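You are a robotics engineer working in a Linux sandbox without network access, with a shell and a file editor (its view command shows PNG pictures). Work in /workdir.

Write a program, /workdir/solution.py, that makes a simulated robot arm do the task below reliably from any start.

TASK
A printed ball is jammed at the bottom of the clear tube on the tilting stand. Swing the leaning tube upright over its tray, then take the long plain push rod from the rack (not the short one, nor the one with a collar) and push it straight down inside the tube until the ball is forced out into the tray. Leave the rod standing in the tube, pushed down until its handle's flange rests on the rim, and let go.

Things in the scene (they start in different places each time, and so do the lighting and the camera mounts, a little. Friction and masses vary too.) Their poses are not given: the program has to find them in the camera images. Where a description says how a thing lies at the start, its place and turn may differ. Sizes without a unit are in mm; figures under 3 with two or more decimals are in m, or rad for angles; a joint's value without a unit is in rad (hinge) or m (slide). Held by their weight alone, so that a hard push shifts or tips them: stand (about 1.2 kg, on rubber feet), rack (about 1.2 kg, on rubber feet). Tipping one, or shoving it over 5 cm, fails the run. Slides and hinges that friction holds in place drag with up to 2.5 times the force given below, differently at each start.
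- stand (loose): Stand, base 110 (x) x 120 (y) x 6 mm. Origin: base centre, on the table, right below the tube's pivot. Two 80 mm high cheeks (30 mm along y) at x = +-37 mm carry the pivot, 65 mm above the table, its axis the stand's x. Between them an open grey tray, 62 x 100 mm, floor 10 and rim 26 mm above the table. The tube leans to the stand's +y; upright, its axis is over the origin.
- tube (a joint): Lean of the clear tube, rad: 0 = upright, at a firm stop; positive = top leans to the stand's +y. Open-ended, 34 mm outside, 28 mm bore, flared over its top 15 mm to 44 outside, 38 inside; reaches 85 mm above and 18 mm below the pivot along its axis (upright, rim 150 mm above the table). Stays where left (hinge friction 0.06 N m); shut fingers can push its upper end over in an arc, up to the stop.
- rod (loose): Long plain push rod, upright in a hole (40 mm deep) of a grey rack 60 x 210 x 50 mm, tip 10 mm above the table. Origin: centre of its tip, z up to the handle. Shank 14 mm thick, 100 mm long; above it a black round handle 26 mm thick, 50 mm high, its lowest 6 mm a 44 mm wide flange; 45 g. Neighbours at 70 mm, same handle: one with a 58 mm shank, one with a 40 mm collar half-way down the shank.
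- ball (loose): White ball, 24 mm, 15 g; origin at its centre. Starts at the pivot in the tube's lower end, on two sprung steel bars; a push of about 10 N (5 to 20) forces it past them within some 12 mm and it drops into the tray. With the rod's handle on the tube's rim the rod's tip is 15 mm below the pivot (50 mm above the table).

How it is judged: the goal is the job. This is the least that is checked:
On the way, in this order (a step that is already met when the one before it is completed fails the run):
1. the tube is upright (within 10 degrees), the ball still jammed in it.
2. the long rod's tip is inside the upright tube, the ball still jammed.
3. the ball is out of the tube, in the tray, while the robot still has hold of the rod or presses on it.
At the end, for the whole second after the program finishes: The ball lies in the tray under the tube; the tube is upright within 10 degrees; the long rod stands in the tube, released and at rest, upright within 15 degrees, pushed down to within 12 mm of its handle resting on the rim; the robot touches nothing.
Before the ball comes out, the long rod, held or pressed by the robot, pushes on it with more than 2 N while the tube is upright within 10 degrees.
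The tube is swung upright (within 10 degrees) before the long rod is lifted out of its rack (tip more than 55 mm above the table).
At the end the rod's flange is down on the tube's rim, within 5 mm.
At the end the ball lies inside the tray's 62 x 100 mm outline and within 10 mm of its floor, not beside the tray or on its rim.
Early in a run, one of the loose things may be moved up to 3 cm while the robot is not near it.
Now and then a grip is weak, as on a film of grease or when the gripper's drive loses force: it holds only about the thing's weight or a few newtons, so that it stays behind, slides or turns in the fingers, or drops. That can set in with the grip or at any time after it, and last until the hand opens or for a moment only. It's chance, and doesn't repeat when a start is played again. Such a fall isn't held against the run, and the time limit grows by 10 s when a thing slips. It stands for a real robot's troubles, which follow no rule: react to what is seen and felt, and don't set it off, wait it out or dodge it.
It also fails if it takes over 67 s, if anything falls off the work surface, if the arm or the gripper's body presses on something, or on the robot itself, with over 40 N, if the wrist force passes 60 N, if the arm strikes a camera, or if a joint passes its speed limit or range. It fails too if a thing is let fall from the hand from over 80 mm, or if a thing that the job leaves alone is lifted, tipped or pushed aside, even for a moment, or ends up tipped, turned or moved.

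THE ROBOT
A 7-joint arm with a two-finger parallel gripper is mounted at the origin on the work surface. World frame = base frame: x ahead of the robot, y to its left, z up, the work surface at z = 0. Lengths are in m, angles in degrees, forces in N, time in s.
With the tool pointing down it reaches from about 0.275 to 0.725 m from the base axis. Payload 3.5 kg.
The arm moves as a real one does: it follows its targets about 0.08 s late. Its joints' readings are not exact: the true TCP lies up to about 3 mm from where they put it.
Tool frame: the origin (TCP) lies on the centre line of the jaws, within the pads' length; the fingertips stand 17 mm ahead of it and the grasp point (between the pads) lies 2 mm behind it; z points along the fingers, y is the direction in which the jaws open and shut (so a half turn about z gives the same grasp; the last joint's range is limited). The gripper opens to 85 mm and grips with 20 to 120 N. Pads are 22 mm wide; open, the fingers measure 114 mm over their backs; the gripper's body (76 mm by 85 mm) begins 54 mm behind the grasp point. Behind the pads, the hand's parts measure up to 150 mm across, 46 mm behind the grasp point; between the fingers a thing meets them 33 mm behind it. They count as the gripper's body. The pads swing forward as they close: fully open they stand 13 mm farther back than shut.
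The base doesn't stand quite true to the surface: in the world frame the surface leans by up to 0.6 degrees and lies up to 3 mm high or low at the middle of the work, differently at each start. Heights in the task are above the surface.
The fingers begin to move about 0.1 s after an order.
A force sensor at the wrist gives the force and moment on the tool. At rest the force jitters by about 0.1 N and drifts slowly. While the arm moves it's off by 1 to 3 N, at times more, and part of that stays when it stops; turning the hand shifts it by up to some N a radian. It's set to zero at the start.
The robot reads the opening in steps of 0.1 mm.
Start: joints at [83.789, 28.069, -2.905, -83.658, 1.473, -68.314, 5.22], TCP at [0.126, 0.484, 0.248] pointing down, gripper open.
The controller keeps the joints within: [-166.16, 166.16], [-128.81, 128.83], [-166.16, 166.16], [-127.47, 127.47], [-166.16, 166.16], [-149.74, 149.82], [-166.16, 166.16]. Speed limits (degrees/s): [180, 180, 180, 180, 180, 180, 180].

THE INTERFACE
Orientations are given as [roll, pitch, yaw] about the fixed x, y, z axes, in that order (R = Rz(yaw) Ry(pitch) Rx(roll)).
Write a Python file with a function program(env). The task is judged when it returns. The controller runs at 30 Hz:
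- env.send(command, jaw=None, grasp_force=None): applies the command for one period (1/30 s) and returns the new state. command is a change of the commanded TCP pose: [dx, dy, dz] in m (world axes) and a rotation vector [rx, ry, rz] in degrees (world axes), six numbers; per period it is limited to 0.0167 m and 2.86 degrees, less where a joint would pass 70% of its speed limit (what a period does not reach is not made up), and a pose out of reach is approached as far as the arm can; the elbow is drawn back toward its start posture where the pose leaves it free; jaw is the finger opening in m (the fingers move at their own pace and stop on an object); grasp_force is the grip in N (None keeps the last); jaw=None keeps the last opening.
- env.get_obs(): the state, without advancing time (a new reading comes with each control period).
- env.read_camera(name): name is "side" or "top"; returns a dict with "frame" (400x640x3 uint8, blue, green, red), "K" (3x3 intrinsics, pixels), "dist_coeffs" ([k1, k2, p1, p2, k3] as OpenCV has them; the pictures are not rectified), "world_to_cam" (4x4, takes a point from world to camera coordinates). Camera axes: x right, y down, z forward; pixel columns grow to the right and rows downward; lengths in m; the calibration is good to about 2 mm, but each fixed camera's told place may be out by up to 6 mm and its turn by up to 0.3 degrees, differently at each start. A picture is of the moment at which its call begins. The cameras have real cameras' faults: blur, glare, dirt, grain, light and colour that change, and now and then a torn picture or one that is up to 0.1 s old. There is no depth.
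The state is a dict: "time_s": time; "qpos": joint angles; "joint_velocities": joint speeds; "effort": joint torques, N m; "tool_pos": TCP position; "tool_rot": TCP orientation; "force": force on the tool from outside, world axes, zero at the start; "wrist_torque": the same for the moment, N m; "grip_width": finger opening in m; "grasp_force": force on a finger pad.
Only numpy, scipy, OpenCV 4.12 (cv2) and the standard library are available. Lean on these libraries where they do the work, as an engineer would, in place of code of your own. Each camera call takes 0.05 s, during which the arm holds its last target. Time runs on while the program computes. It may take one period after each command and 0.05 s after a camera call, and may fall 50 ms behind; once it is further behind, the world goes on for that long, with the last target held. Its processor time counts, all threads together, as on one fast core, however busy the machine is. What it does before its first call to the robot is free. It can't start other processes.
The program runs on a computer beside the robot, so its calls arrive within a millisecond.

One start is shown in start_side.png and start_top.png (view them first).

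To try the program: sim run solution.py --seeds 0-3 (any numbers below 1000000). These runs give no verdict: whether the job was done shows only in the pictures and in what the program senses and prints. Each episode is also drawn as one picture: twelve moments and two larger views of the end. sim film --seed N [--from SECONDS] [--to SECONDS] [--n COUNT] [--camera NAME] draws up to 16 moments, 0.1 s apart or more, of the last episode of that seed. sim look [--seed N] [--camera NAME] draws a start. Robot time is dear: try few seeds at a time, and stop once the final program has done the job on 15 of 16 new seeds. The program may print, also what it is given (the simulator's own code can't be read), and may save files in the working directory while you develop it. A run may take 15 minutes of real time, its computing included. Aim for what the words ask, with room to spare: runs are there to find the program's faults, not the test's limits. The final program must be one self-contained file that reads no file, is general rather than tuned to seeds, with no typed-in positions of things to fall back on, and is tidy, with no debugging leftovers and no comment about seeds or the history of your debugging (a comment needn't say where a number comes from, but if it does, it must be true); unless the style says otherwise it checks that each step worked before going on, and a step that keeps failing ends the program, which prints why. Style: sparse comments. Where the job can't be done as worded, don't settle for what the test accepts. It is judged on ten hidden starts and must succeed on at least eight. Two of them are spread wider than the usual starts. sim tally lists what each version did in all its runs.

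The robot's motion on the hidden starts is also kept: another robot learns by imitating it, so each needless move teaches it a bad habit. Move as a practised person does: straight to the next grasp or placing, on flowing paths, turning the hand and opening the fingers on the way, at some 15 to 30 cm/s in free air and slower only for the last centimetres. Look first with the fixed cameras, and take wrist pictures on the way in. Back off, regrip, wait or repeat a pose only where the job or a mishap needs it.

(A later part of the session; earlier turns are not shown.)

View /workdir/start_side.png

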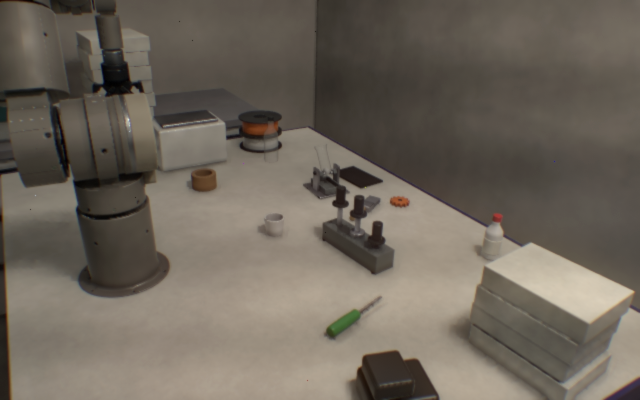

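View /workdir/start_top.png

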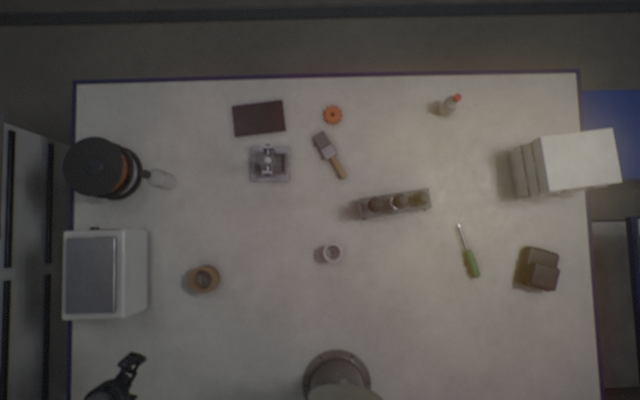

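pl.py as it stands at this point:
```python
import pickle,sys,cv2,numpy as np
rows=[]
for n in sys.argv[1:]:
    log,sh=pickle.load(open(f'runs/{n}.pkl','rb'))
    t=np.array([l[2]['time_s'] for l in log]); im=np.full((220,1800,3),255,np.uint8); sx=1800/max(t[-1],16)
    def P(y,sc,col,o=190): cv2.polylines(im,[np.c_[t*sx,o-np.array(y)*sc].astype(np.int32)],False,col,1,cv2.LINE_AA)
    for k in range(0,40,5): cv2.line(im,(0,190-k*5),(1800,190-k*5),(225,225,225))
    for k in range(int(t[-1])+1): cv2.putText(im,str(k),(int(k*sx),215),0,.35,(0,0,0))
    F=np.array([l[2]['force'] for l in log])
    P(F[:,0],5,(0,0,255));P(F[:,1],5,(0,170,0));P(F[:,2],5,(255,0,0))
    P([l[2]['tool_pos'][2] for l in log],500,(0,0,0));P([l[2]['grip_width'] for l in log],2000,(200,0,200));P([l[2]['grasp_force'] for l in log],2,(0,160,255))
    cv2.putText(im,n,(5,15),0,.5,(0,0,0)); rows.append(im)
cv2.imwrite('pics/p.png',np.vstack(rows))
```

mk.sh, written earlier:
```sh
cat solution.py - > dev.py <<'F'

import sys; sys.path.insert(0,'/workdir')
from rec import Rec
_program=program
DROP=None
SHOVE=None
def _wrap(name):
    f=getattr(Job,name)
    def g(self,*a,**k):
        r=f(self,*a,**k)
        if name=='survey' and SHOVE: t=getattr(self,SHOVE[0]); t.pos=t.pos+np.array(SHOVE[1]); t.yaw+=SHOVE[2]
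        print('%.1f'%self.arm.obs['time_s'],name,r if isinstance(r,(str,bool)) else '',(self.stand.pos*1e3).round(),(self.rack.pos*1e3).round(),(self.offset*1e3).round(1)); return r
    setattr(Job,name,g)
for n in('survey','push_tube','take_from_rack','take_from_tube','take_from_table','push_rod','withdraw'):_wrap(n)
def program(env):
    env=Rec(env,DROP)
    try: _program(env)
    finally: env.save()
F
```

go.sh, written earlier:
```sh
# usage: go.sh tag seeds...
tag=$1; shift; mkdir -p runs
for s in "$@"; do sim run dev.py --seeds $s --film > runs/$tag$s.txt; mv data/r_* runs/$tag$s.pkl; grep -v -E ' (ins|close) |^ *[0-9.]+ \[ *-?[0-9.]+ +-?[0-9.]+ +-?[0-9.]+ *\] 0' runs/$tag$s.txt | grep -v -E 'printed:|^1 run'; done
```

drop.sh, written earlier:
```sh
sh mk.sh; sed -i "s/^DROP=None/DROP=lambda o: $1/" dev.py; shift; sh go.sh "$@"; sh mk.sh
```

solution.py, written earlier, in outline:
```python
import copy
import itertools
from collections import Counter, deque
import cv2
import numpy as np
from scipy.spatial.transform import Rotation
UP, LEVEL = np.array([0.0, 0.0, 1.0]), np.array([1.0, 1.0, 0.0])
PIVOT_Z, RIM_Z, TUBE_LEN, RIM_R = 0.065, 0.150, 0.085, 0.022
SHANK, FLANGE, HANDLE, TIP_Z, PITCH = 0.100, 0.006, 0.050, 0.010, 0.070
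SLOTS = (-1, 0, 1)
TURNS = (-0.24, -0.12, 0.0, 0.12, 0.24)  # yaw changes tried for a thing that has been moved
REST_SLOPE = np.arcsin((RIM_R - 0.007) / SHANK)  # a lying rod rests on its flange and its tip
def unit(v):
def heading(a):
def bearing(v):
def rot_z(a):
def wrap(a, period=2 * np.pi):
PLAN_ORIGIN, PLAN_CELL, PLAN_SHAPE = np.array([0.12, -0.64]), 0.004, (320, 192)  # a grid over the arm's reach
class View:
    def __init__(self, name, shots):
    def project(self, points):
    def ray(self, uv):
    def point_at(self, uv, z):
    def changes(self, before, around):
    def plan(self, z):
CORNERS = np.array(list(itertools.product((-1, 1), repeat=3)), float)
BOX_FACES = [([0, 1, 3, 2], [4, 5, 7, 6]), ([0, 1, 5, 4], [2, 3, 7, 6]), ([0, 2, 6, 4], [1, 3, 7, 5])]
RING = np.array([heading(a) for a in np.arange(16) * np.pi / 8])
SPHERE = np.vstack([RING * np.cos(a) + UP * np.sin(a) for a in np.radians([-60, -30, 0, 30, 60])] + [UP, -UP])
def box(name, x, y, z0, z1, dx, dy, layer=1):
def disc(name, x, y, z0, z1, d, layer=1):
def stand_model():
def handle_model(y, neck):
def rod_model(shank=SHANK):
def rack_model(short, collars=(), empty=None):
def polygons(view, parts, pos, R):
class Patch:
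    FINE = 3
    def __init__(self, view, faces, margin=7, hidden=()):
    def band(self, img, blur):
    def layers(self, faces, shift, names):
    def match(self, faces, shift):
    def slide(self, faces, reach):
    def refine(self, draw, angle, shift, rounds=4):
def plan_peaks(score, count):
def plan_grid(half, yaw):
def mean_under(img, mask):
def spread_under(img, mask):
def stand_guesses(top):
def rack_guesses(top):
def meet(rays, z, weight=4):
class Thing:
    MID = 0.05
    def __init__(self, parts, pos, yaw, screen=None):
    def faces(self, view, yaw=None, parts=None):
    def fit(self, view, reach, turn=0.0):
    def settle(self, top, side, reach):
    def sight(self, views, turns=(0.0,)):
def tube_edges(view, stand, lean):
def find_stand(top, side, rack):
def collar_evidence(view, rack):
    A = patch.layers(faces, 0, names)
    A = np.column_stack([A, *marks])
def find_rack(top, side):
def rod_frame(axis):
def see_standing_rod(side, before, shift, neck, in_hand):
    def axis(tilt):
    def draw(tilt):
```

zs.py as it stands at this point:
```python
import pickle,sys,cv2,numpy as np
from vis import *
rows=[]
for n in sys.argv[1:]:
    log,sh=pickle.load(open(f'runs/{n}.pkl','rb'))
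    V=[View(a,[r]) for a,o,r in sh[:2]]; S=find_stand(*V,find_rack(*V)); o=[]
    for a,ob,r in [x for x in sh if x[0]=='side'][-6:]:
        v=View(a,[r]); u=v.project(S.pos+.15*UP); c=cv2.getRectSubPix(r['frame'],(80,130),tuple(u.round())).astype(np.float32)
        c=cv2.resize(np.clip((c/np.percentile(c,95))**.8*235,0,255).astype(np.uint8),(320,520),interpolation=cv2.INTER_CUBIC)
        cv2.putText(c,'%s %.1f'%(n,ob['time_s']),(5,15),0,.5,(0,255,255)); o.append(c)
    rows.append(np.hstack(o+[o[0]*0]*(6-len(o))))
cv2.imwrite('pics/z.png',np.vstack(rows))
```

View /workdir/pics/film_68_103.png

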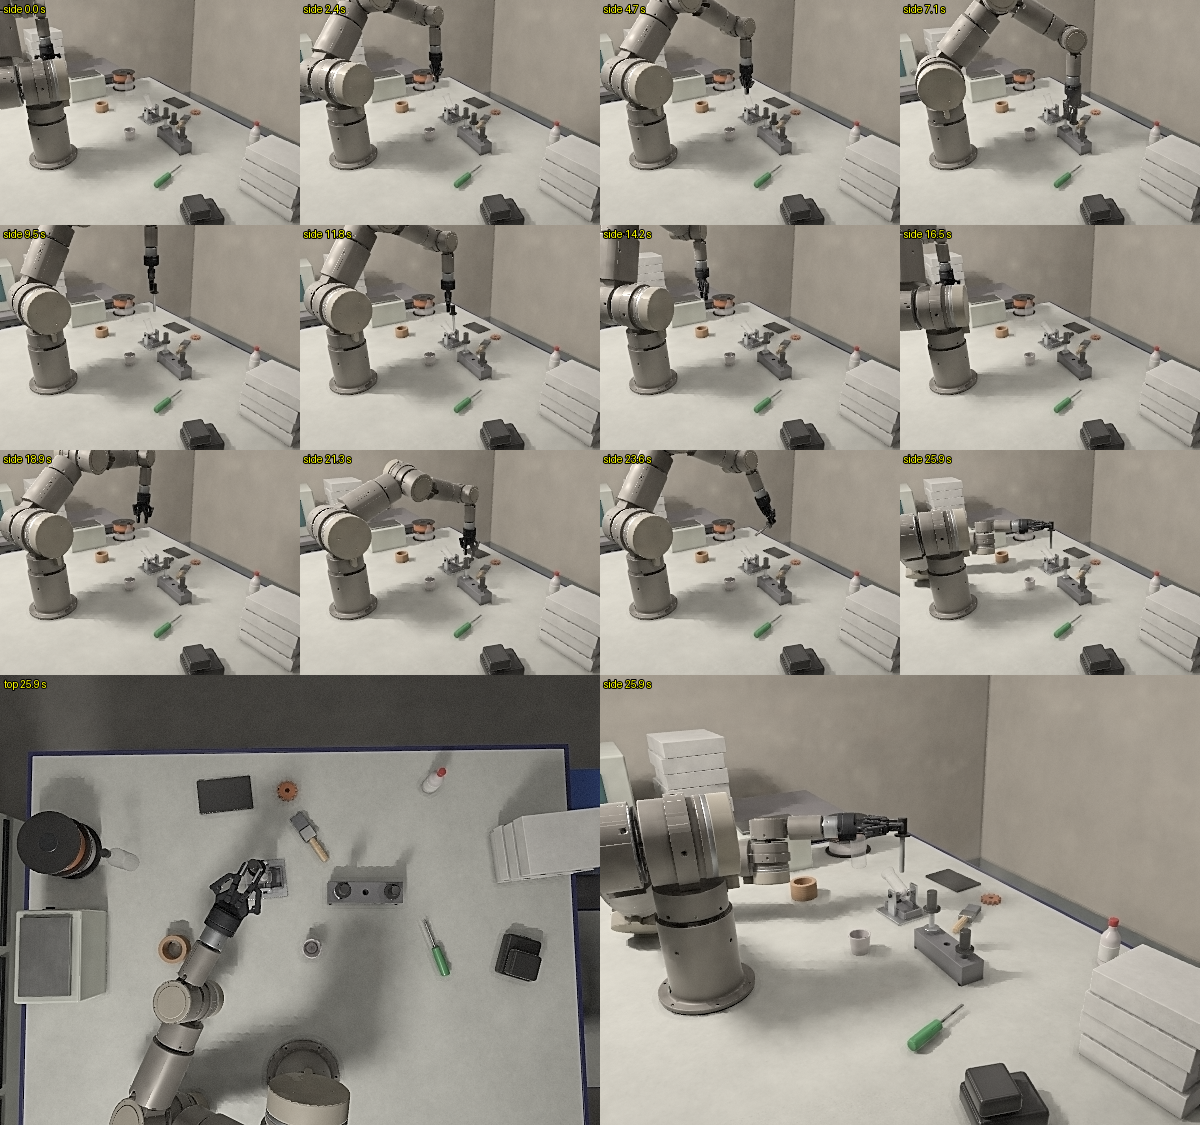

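```bash
cd /workdir && sim film --seed 103 --from 10 --to 13.3 --n 16 --camera side; sim film --seed 103 --from 2.4 --to 6 --n 12 --camera side; sim film --help
```

```text
picture: /workdir/pics/part_1_103.png
picture: /workdir/pics/part_2_103.png
usage: sim film [-h] [--seed SEED] [--from START] [--to STOP] [--n N]
                [--camera CAMERA]

options:
  -h, --help       show this help message and exit
  --seed SEED
  --from START
  --to STOP
  --n N
  --camera CAMERA
```

View /workdir/pics/part_1_103.png

View /workdir/pics/part_2_103.png

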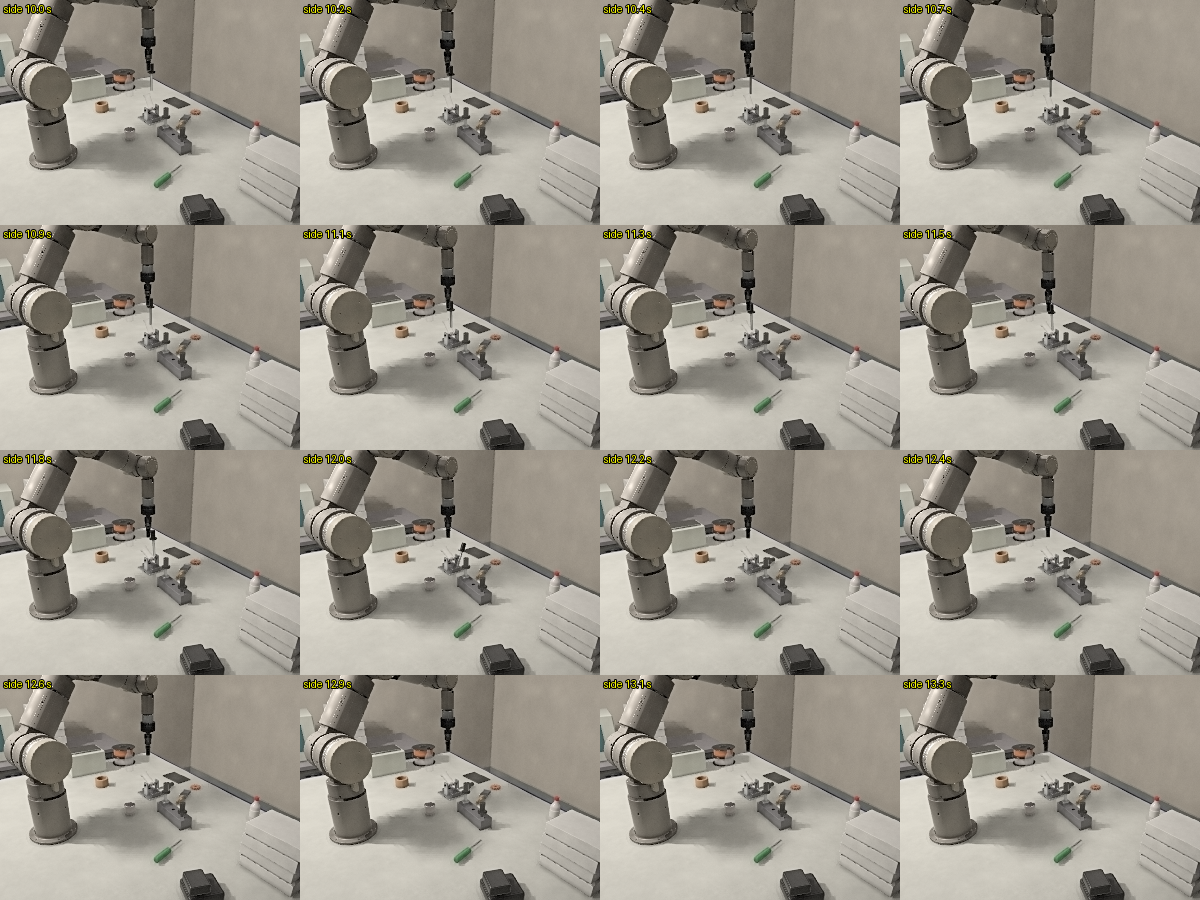

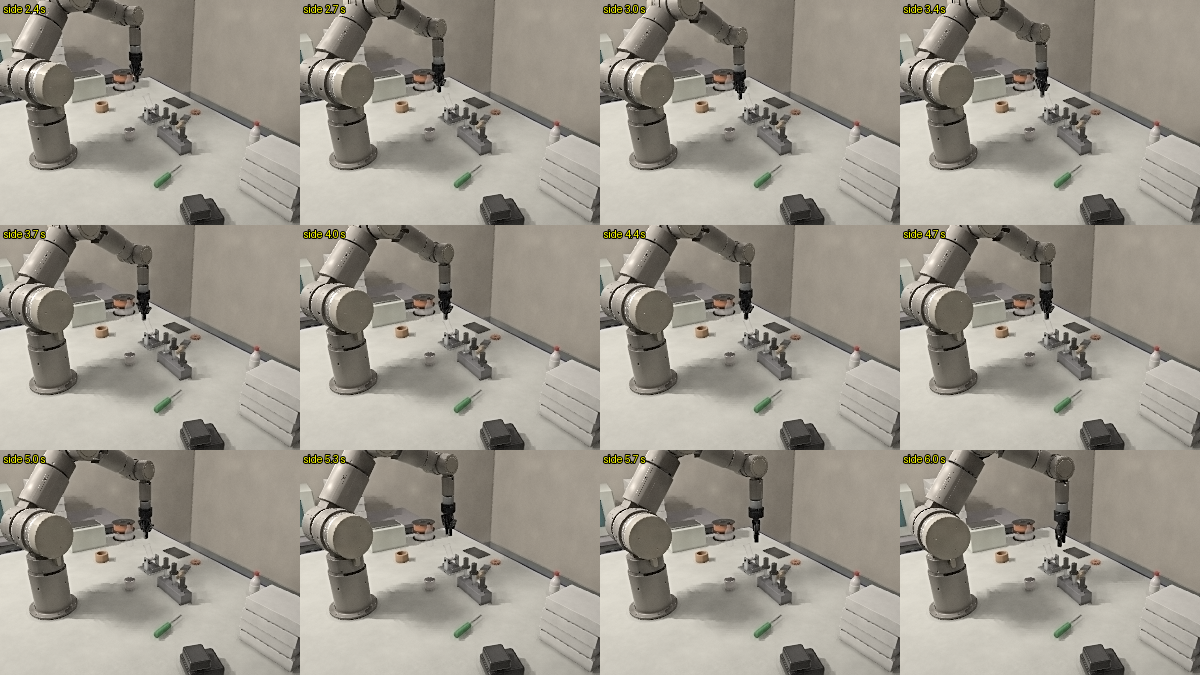

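```bash
cd /workdir && cat rec.py drop.sh; sh mk.sh; sh go.sh h 103; python3 pl.py h103; python3 - <<'E'
import pickle,numpy as np,cv2
log,sh=pickle.load(open('runs/h103.pkl','rb'))
for a,o,r in sh: print(a,round(o['time_s'],2))
np.set_printoptions(precision=2,suppress=True,linewidth=200)
for l in log:
    o=l[2]
    if 2.6<o['time_s']<5.4: print('%.2f'%o['time_s'],(o['tool_pos']*1e3).round(1),o['force'],o['wrist_torque']/.22)
E
```

```text
import pickle,time,os,numpy as np
class Rec:
    def __init__(s,env,drop=None): s.drop=drop; s.n=None; s.held=0; s.init(env)
    def init(s,env): s.env=env; s.log=[]; s.shots=[]
    def get_obs(s): return s.env.get_obs()
    def send(s,c,jaw=None,grasp_force=None):
        if s.drop is not None and s.log:
            o=s.log[-1][2]; s.held=s.held+1 if .02<o['grip_width']<.03 else 0
            if s.n is None and s.held>10 and s.drop(o): s.n=0; print('FORCED DROP',o['time_s'],o['tool_pos'].round(3))
            if s.n is not None:
                s.n+=1
                if s.n<=8: jaw=.033
        o=s.env.send(c,jaw=jaw,grasp_force=grasp_force); s.log.append((np.array(c),jaw,o)); return o
    def read_camera(s,n):
        o=s.env.get_obs(); r=s.env.read_camera(n); s.shots.append((n,o,r)); return r
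    def save(s):
        pickle.dump((s.log,s.shots),open('/workdir/data/r_%d_%d.pkl'%(time.time()*1000,os.getpid()),'wb'))
sh mk.sh; sed -i "s/^DROP=None/DROP=lambda o: $1/" dev.py; shift; sh go.sh "$@"; sh mk.sh
seed 103: stopped at 27.23 s: the arm or the gripper's body pressed on something with over 40 N (arm upper2 on table_c0) (27.23 s, 0.75 s of it while the program computed)
  peaks (forces smoothed over 0.04 s; joint_speed as a share of its limit): {'wrist_N': 17.81, 'joint_speed': 0.7}
    0.0 survey  [563. 114.  -0.] [ 519. -171.   -0.] [0. 0. 0.]
    4.7 push_tube upright [563. 114.  -0.] [ 519. -171.   -0.] [-0.   0.2  0. ]
    7.7 take_from_rack True [563. 114.  -0.] [ 519. -171.   -0.] [-3.  -1.1  0. ]
    11.7 push_rod dropped [563. 114.  -0.] [ 519. -171.   -0.] [-3.  -1.1  0. ]
    15.7 withdraw  [563. 114.  -0.] [ 519. -171.   -0.] [-3.  -1.1  0. ]
    The rod is not in the tube; looking for it
    22.2 take_from_table  [563. 114.  -0.] [ 519. -171.   -0.] [-3.  -1.1  0. ]
seed 103 drawn, picture: /workdir/pics/film_69_103.png
top 0.0
side 0.05
side 2.17
side 6.15
side 9.8
side 12.75
side 12.8
side 12.85
side 12.9
side 15.65
side 15.7
side 15.75
side 15.8
top 15.85
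top 15.9
top 15.95
side 16.0
side 16.05
side 16.1
side 24.33
2.62 [555.4 221.5 163.1] [-1.49  0.93 -0.08] [-0.11 -0.18 -0.17]
2.65 [555.4 221.4 156.1] [-0.63  1.   -1.26] [-0.21 -0.06 -0.04]
2.68 [555.1 221.5 149.3] [-0.54 -1.4  -0.35] [-0.17  0.12 -0.18]
2.72 [554.8 221.7 142.8] [-0.62 -1.63 -0.47] [-0.07  0.13 -0.1 ]
2.75 [554.6 221.9 136.5] [-0.03  0.66  0.54] [-0.07  0.04 -0.03]
2.78 [554.5 221.8 130.5] [ 0.12 -0.37 -0.06] [-0.06  0.06 -0.04]
2.82 [554.5 221.5 124.7] [-0.49 -0.89  0.09] [ 0.03  0.1  -0.11]
2.85 [554.5 221.  119.1] [-0.29 -0.83 -0.56] [ 0.05  0.12 -0.04]
2.88 [554.6 220.2 113.9] [-0.5  -1.91 -0.38] [ 0.11  0.13 -0.2 ]
2.92 [554.5 219.1 109. ] [-0.31 -1.25 -1.24] [ 0.    0.   -0.06]
2.95 [554.4 217.6 104.8] [-0.28 -0.61 -0.53] [ 0.09 -0.02  0.  ]
2.98 [554.2 215.8 101.4] [ 0.   -0.06 -0.5 ] [0.07 0.07 0.  ]
3.02 [554.  213.6  99.3] [-0.53 -0.1  -1.75] [ 0.01  0.08 -0.13]
3.05 [554.1 211.1  98.5] [-1.22  0.68 -1.99] [ 0.18  0.08 -0.06]
3.08 [554.3 208.5  98.7] [-0.86  0.09 -2.42] [ 0.08  0.06 -0.09]
3.12 [554.7 205.8  99.8] [-1.6  -0.23 -1.87] [-0.19  0.27 -0.05]
3.15 [555.8 203.7 101.8] [-0.5  -1.28 -0.63] [-0.29 -0.06 -0.07]
3.18 [556.8 202.  104.3] [-1.03 -1.73 -0.66] [-0.09 -0.06 -0.04]
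3.22 [557.4 200.4 106.9] [-0.77 -0.79 -0.19] [ 0.02  0.03 -0.1 ]
3.25 [557.7 198.8 109.2] [ 0.17 -0.25  0.74] [ 0.04 -0.   -0.04]
3.28 [557.8 196.9 111.2] [ 0.38 -0.28  0.33] [ 0.02  0.1  -0.12]
3.32 [557.8 194.9 113. ] [-0.56 -0.76 -0.59] [-0.1   0.11 -0.09]
3.35 [557.7 192.9 114.7] [-0.48 -1.23 -0.93] [-0.14  0.14 -0.19]
3.38 [557.6 191.  116.5] [-0.12 -0.58 -1.01] [-0.12  0.09 -0.08]
3.42 [557.6 189.3 118.4] [-0.48 -0.4   0.06] [-0.02  0.15 -0.07]
3.45 [557.6 187.8 120.4] [ 0.16 -0.98  0.57] [-0.05  0.02 -0.06]
3.48 [557.7 186.3 122.5] [ 0.15 -0.41 -0.12] [ 0.    0.11 -0.13]
3.52 [557.9 184.6 124.5] [-0.54 -0.27  0.48] [-0.01  0.04 -0.08]
3.55 [558.  182.9 126.4] [-0.2   0.18  0.34] [-0.04  0.07 -0.06]
3.58 [558.2 181.  128.3] [-0.33  0.65  0.36] [-0.02  0.1  -0.02]
3.62 [558.3 179.  130.1] [-0.22 -0.28  1.23] [-0.04  0.03 -0.03]
3.65 [558.4 177.  131.9] [-0.31  0.1   0.57] [-0.    0.03 -0.1 ]
3.68 [558.5 174.9 133.6] [-0.68 -0.05 -0.5 ] [-0.15  0.07 -0.11]
3.72 [558.6 172.8 135.2] [-0.12 -0.36 -2.06] [ 0.01  0.1  -0.1 ]
3.75 [558.7 170.7 136.8] [-0.31 -0.48 -0.4 ] [ 0.03  0.05 -0.07]
3.78 [558.9 168.5 138.3] [-0.12 -0.58 -0.31] [-0.07  0.04 -0.1 ]
3.82 [559.  166.3 139.8] [-1.04  0.2  -0.35] [ 0.03  0.09 -0.07]
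3.85 [559.2 164.1 141.2] [-0.01 -0.93 -0.05] [-0.12  0.05 -0.06]
3.88 [559.4 161.9 142.5] [-0.48 -0.75 -0.53] [-0.07  0.01  0.01]
3.92 [559.7 159.9 143.6] [-0.4  -1.33  0.24] [-0.12  0.05 -0.06]
3.95 [559.8 158.2 144.5] [ 0.01 -1.6  -0.03] [-0.17  0.03  0.01]
3.98 [559.9 156.9 145.2] [-0.47 -0.95 -0.11] [-0.14  0.08 -0.1 ]
4.02 [559.9 155.8 145.6] [-0.63 -1.   -0.5 ] [-0.1   0.08 -0.12]
4.05 [559.9 155.  146. ] [-0.91 -0.5  -0.91] [-0.04  0.17 -0.15]
4.08 [559.9 154.3 146.3] [-0.89 -0.17 -0.67] [-0.04  0.18 -0.18]
4.12 [559.9 153.7 146.5] [-0.58 -0.33 -0.03] [-0.01  0.11 -0.08]
4.15 [559.9 153.3 146.7] [-0.28 -0.35  0.1 ] [ 0.39  0.09 -0.1 ]
4.18 [559.9 152.9 146.9] [-0.57  0.9  -0.47] [ 1.17  0.06 -0.07]
4.22 [559.9 152.6 147.1] [-0.66  0.83 -0.33] [ 1.17 -0.08 -0.07]
4.25 [559.9 152.1 147.3] [ 0.1   1.14 -0.58] [ 1.18 -0.1  -0.03]
4.28 [559.9 151.5 147.6] [-0.28  1.57 -0.3 ] [ 1.24 -0.04 -0.07]
4.32 [560.  150.8 147.9] [-0.66  1.04 -0.47] [ 1.21  0.08 -0.12]
4.35 [560.1 150.1 148.2] [-0.64  0.61 -0.17] [ 1.23  0.11 -0.16]
4.38 [560.2 149.4 148.5] [-0.35  0.82  0.38] [ 1.29  0.18 -0.13]
4.42 [560.2 148.7 148.8] [-0.56  0.94  0.42] [ 1.37  0.29 -0.18]
4.45 [560.3 148.  149.1] [-0.44  1.3   0.59] [ 1.49  0.38 -0.12]
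4.48 [560.4 147.4 149.3] [-0.25  1.08  0.41] [ 1.65  0.47 -0.15]
4.52 [560.4 146.7 149.5] [-0.49  1.15  0.96] [ 1.85  0.6  -0.15]
4.55 [560.5 146.1 149.7] [-0.97  2.15  2.09] [ 2.08  0.7  -0.11]
4.58 [560.5 145.5 149.8] [-1.02  2.61  3.51] [ 2.34  0.7  -0.24]
4.62 [560.6 144.9 150. ] [-1.49  3.13  4.63] [ 2.67  0.87 -0.13]
4.65 [560.6 144.2 150.2] [-1.29  3.41  5.6 ] [ 3.03  0.91 -0.07]
4.68 [560.7 143.6 150.3] [-1.37  3.44  6.42] [ 3.27  1.03 -0.31]
4.72 [560.7 143.  150.5] [-1.39  2.87  7.  ] [ 3.23  1.25 -0.19]
4.75 [560.8 142.7 150.8] [-1.2   2.06  4.84] [ 2.42  1.26 -0.26]
4.78 [560.5 142.8 151.2] [1.31 1.29 0.84] [ 1.26 -0.96  0.06]
4.82 [559.4 143.1 151.8] [ 0.32 -0.16 -1.1 ] [ 0.31 -0.22 -0.02]
4.85 [558.2 143.5 153.4] [-0.85 -0.71 -1.89] [-0.26  0.31 -0.12]
4.88 [557.6 144.3 156.4] [-0.31 -1.39 -3.14] [-0.12  0.2  -0.09]
4.92 [557.6 145.6 160.9] [-2.45 -2.63 -1.5 ] [-0.11  0.25 -0.09]
4.95 [558.1 147.1 166.5] [-2.05 -1.04 -2.91] [ 0.23  0.12 -0.07]
4.98 [558.6 148.2 173.1] [-0.46 -1.07  0.23] [ 0.17  0.06 -0.06]
5.02 [559.  148.8 180.1] [-2.09 -0.37  0.93] [-0.    0.16 -0.17]
5.05 [559.4 149.2 187.3] [-0.5  -0.82  0.69] [ 0.12  0.04 -0.1 ]
5.08 [559.9 149.3 194. ] [-0.69 -1.73  2.08] [ 0.28  0.1  -0.12]
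5.12 [560.1 148.5 199.6] [-1.14 -0.22  0.37] [ 0.51  0.02 -0.19]
5.15 [560.  146.3 204.2] [-0.68  0.29  0.84] [0.54 0.   0.03]
5.18 [559.6 142.7 207.8] [-0.31  0.53  0.88] [0.4  0.19 0.  ]
5.22 [559.5 137.9 210.8] [1.53 1.75 0.14] [ 0.35  0.02 -0.03]
5.25 [559.2 131.9 213.3] [ 1.47  1.34 -0.09] [ 0.53 -0.16 -0.06]
5.28 [558.3 124.5 215. ] [0.58 0.13 1.2 ] [ 0.6  -0.12 -0.1 ]
5.32 [556.7 115.5 215.9] [-1.18  1.31  1.92] [ 0.49  0.01 -0.03]
5.35 [554.9 105.5 216. ] [-1.58  0.95  2.17] [ 0.19  0.15 -0.07]
5.38 [553.2  95.  215.7] [-0.76  0.95  1.23] [ 0.08  0.18 -0.1 ]
```

```bash
cd /workdir && cat > ov.py <<'E'
import pickle,sys,cv2,numpy as np
from solution import *
log,sh=pickle.load(open(f'runs/{sys.argv[1]}.pkl','rb'))
V=[View(a,[r]) for a,o,r in sh[:2]]; R=find_rack(*V); S=find_stand(*V,R)
print(S.pos,np.degrees(S.yaw),np.degrees(S.lean),S.score,S.gain,S.shift)
o=[]
for i in map(int,sys.argv[2:]):
    a,ob,r=sh[i]; v=View(a,[r]); u=v.project(S.pos+.07*UP).round(); K=5
    c=cv2.getRectSubPix(r['frame'],(101,101),tuple(u)).astype(np.float32)
    c=cv2.resize(np.clip((c/np.percentile(c,95))**1.3*235,0,255).astype(np.uint8),None,fx=K,fy=K,interpolation=cv2.INTER_CUBIC)
    d=c.copy()
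    for n,p in S.faces(v): cv2.polylines(d,[((p-u+50.5)*K).astype(np.int32)],True,(0,255,0),1)
    ax=rot_z(S.yaw)@[0,np.sin(S.lean),np.cos(S.lean)]
    p=v.project(S.pos+PIVOT_Z*UP+ax*TUBE_LEN+RIM_R*RING@rod_frame(ax).T)+S.shift[a]
    cv2.polylines(d,[((p-u+50.5)*K).astype(np.int32)],True,(0,0,255),1)
    cv2.putText(c,'%s %.1f'%(a,ob['time_s']),(5,15),0,.5,(0,255,255)); o.append(np.vstack([c,d]))
cv2.imwrite('pics/z.png',np.hstack(o))
E
python3 ov.py h103 0 1 2 13
```

View /workdir/pics/z.png

```text
[ 5.63012517e-01  1.13659644e-01 -9.50679776e-05] 4.290590558308013 37.6 {'top': np.float32(0.32196993), 'side': np.float32(0.43457985)} {'top': 315.44244384765625, 'side': 989.682373046875} {'top': array([ 0.5216572, -1.1456869]), 'side': array([-1.21046795,  0.24409528])}
```

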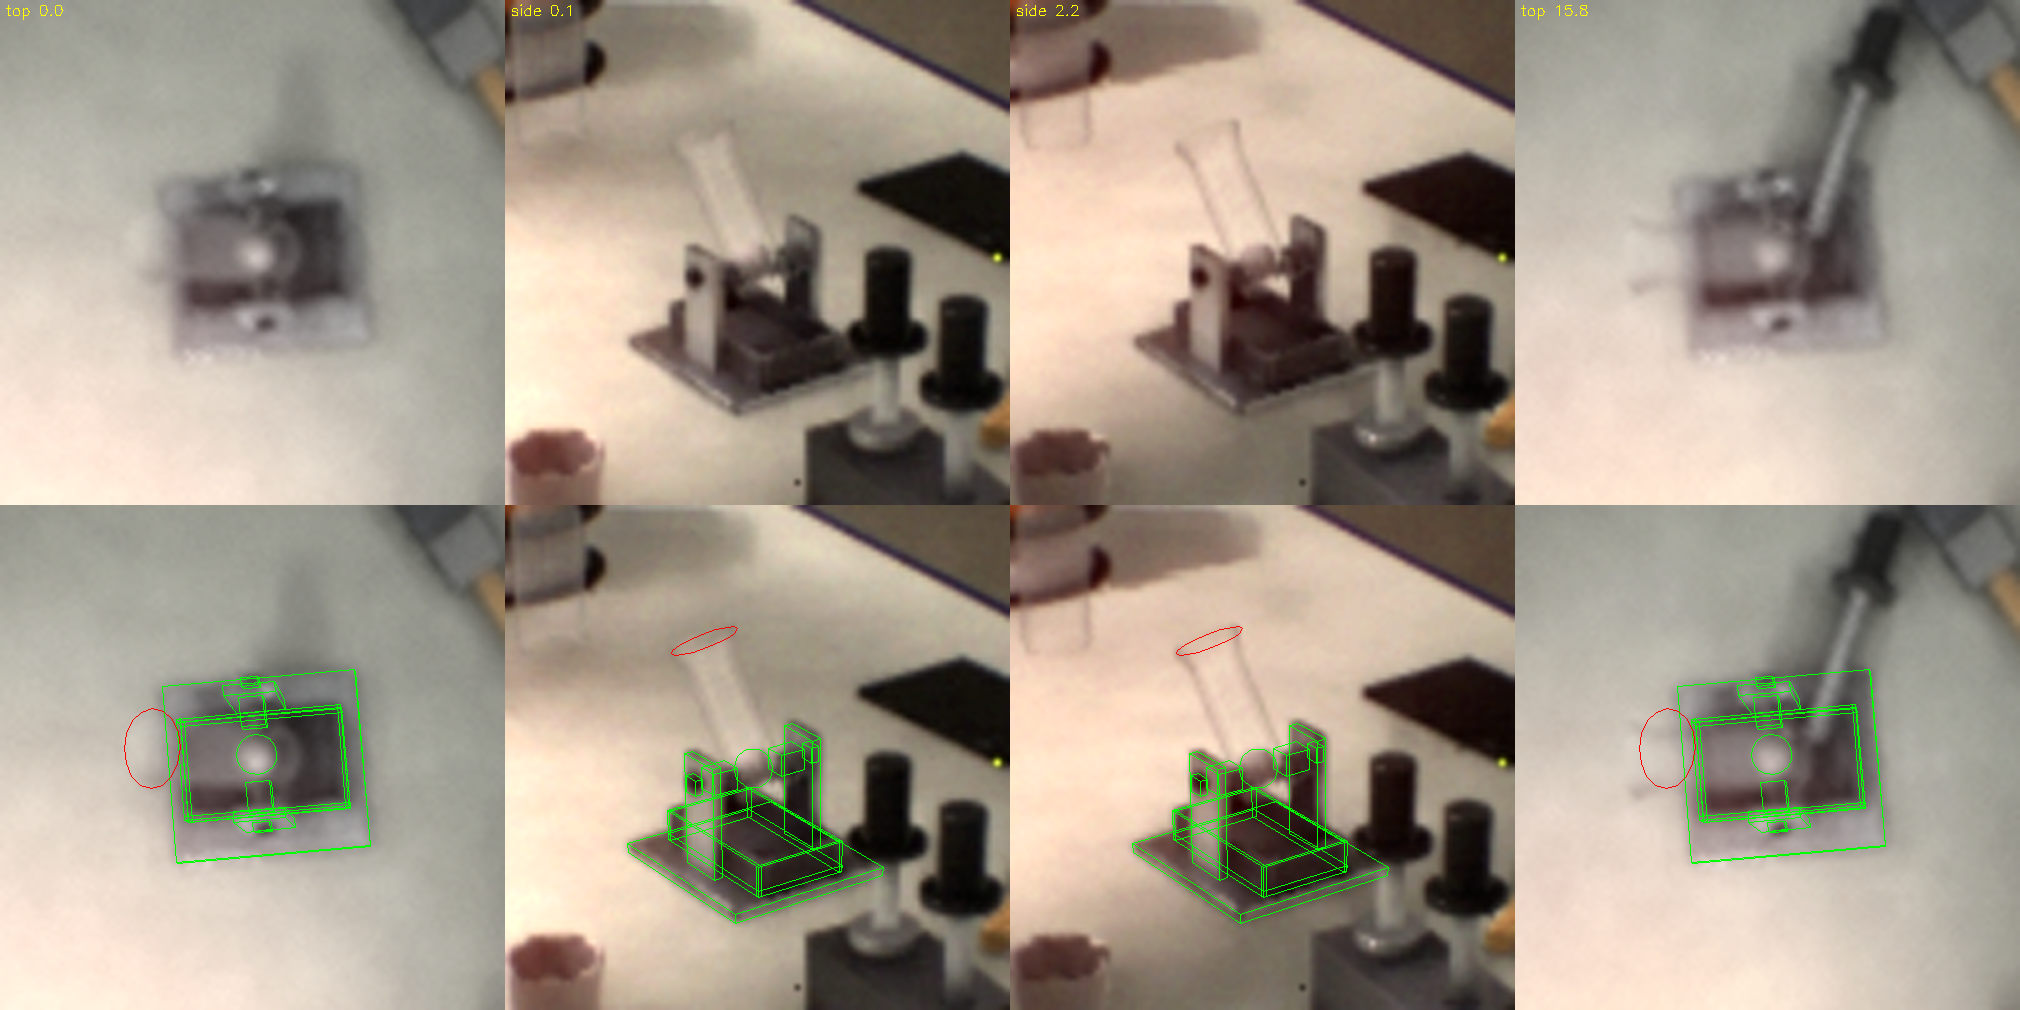

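```bash
cd /workdir && python3 - <<'E'
import pickle,numpy as np,cv2
np.set_printoptions(precision=2,suppress=True,linewidth=200)
log,sh=pickle.load(open('runs/h103.pkl','rb'))
for l in log[:160:6]:
    o=l[2]; print('%.2f'%o['time_s'],(o['tool_pos']*1e3).round(1),o['tool_rot'],l[1],o['grip_width'],o['grasp_force'])
E
python3 ov.py h103 3 4 5 9; sim film --seed 103 --from 3 --to 4.7 --n 4 --camera side
```

View /workdir/pics/z.png

```text
0.37 [124.4 484.4 248.1] [-179.9     0.02   75.53] 0.0 0.085442 0.0
0.57 [133.1 480.5 248.3] [179.97  -0.18  75.65] 0.0 0.068663 0.0
0.77 [168.  458.1 245.2] [179.89  -0.04  73.35] 0.0 0.038794 0.0
0.97 [216.1 428.7 242.7] [179.9   -0.14  66.84] 0.0 0.0071400000000000005 0.0
1.17 [262.7 398.3 238.3] [179.93   0.02  57.24] 0.0 0.0 0.0
1.37 [310.3 370.1 234.4] [179.96  -0.06  45.75] 0.0 0.0 0.0
1.57 [357.7 341.4 230.5] [179.98  -0.06  33.62] 0.0 0.0 0.0
1.77 [405.1 312.4 226.5] [179.98  -0.02  22.15] 0.0 0.0 0.0
1.97 [453.3 281.9 223.1] [179.88  -0.04  12.47] 0.0 0.0 0.0
2.17 [500.  254.1 218.8] [-179.98    0.05    6.17] 0.0 0.0 0.0
2.42 [540.1 230.  203.7] [-179.97   -0.02    4.15] 0.0 0.0 0.0
2.62 [555.4 221.5 163.1] [-179.97   -0.      4.08] 0.0 0.0 0.0
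2.82 [554.5 221.5 124.7] [-179.99    0.09    4.29] 0.0 0.0 0.0
3.02 [554.  213.6  99.3] [179.94   0.26   4.36] 0.0 0.0 0.0
3.22 [557.4 200.4 106.9] [179.96  -0.08   4.33] 0.0 0.0 0.0
3.42 [557.6 189.3 118.4] [179.98  -0.04   4.37] 0.0 0.0 0.0
3.62 [558.3 179.  130.1] [179.99  -0.04   4.43] 0.0 0.0 0.0
3.82 [559.  166.3 139.8] [179.98  -0.     4.42] 0.0 0.0 0.0
4.02 [559.9 155.8 145.6] [179.97  -0.02   4.36] 0.0 0.0 0.0
4.22 [559.9 152.6 147.1] [-179.99    0.04    4.45] 0.0 -0.0 0.4517726861740812
4.42 [560.2 148.7 148.8] [179.99   0.02   4.44] 0.0 -0.0 0.7531778480733919
4.62 [560.6 144.9 150. ] [-180.      0.01    4.43] 0.0 -0.0 2.271059750346467
4.82 [559.4 143.1 151.8] [179.89   0.2    4.34] 0.0 -0.0 0.14280895542469807
5.02 [559.  148.8 180.1] [179.91   0.23   4.41] 0.0 0.0 0.0
5.22 [559.5 137.9 210.8] [-179.95   -0.25    3.45] 0.056 0.00833 0.0
5.42 [551.6  84.6 215.3] [179.89   0.04  -5.58] 0.056 0.038199000000000004 0.0
5.62 [544.8  34.5 215. ] [179.85   0.06 -19.41] 0.056 0.056049 0.0
[ 5.63012517e-01  1.13659644e-01 -9.50679776e-05] 4.290590558308013 37.6 {'top': np.float32(0.32196993), 'side': np.float32(0.43457985)} {'top': 315.44244384765625, 'side': 989.682373046875} {'top': array([ 0.5216572, -1.1456869]), 'side': array([-1.21046795,  0.24409528])}
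picture: /workdir/pics/part_3_103.png
```

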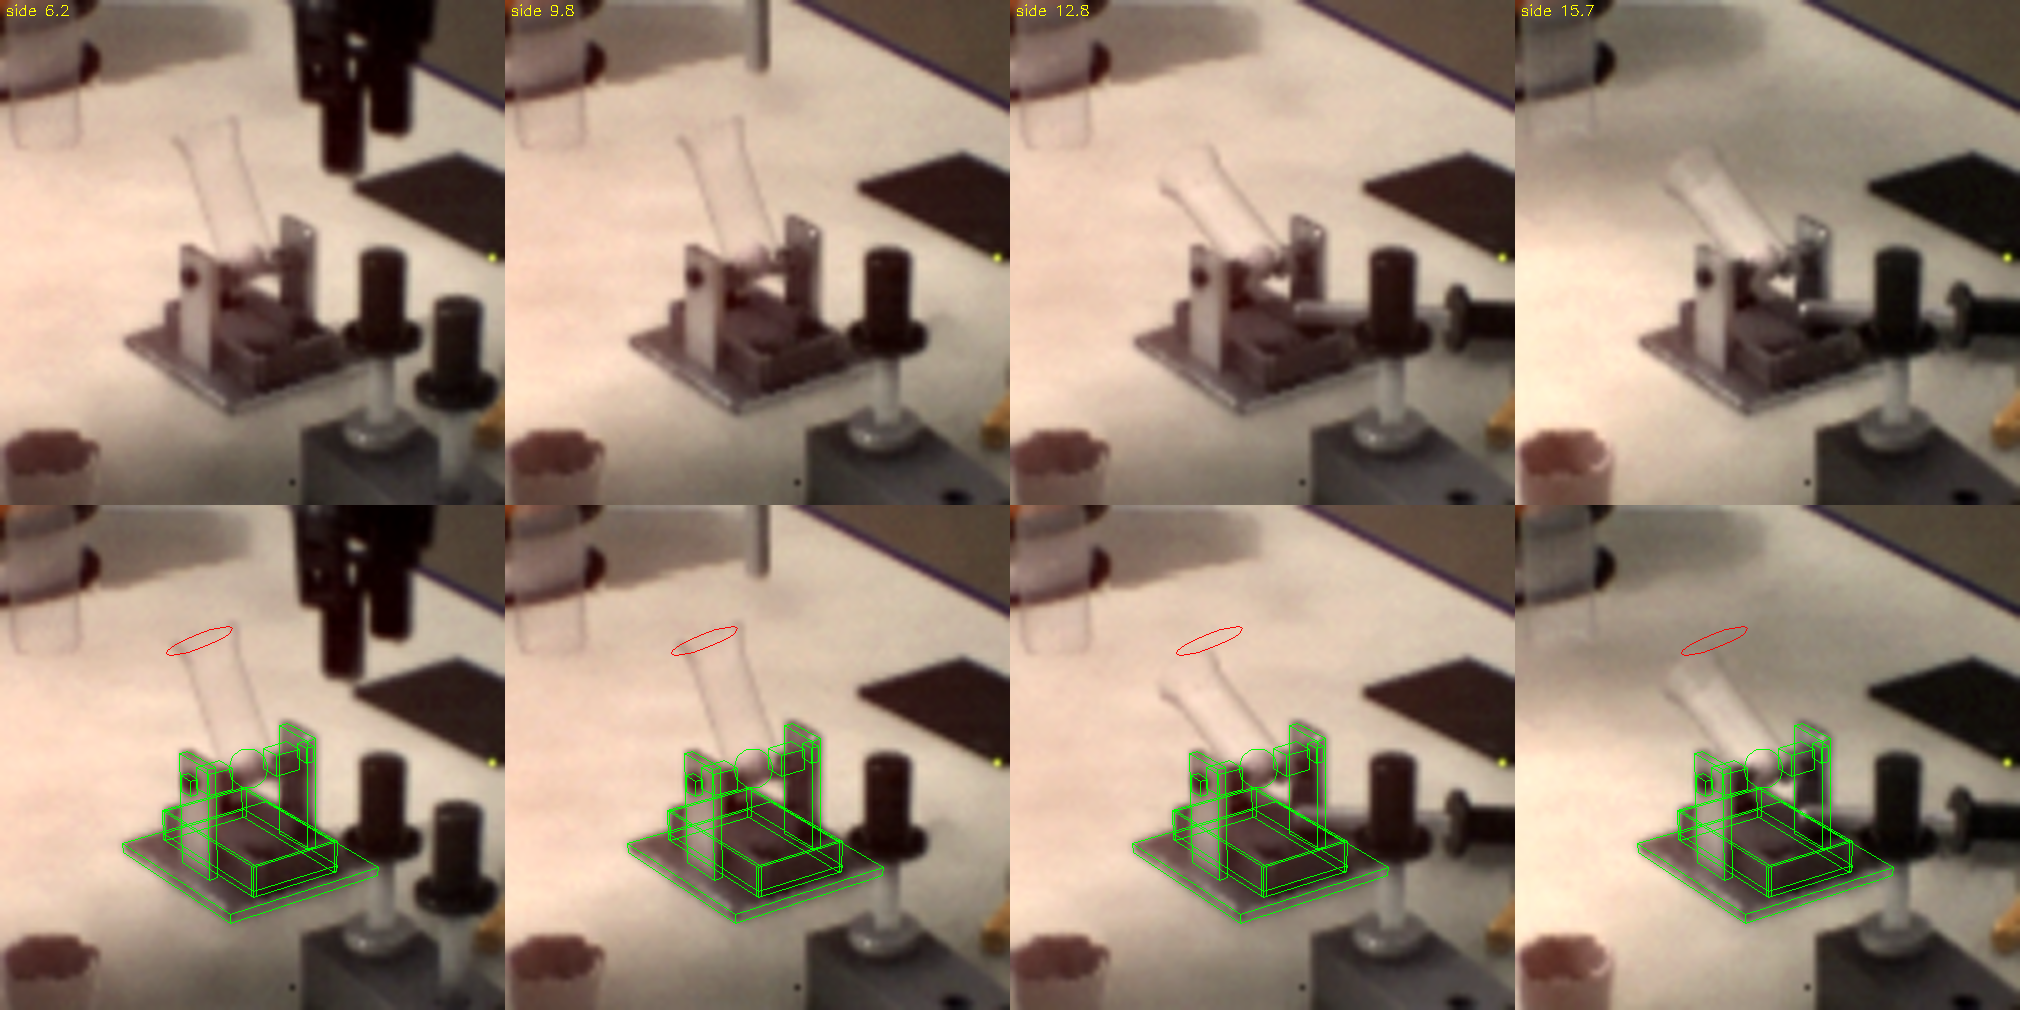

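```bash
cd /workdir && sim film --seed 103 --from 2.9 --to 4.4 --n 16 --camera side; python3 - <<'E'
import cv2,glob,os,numpy as np
f=max(glob.glob('pics/part_*_103.png'),key=os.path.getmtime); im=cv2.imread(f); print(im.shape)
t=[cv2.resize(im[r*225+70:r*225+130,c*300+120:c*300+180],None,fx=6,fy=6,interpolation=cv2.INTER_CUBIC) for r in range(4) for c in range(4)]
t=[np.clip((x/np.percentile(x,95))**2*235,0,255).astype(np.uint8) for x in t]
cv2.imwrite('pics/z.png',np.vstack([np.hstack(t[i*4:i*4+4]) for i in range(4)]))
E
```

View /workdir/pics/z.png

```text
picture: /workdir/pics/part_4_103.png
(900, 1200, 3)
```

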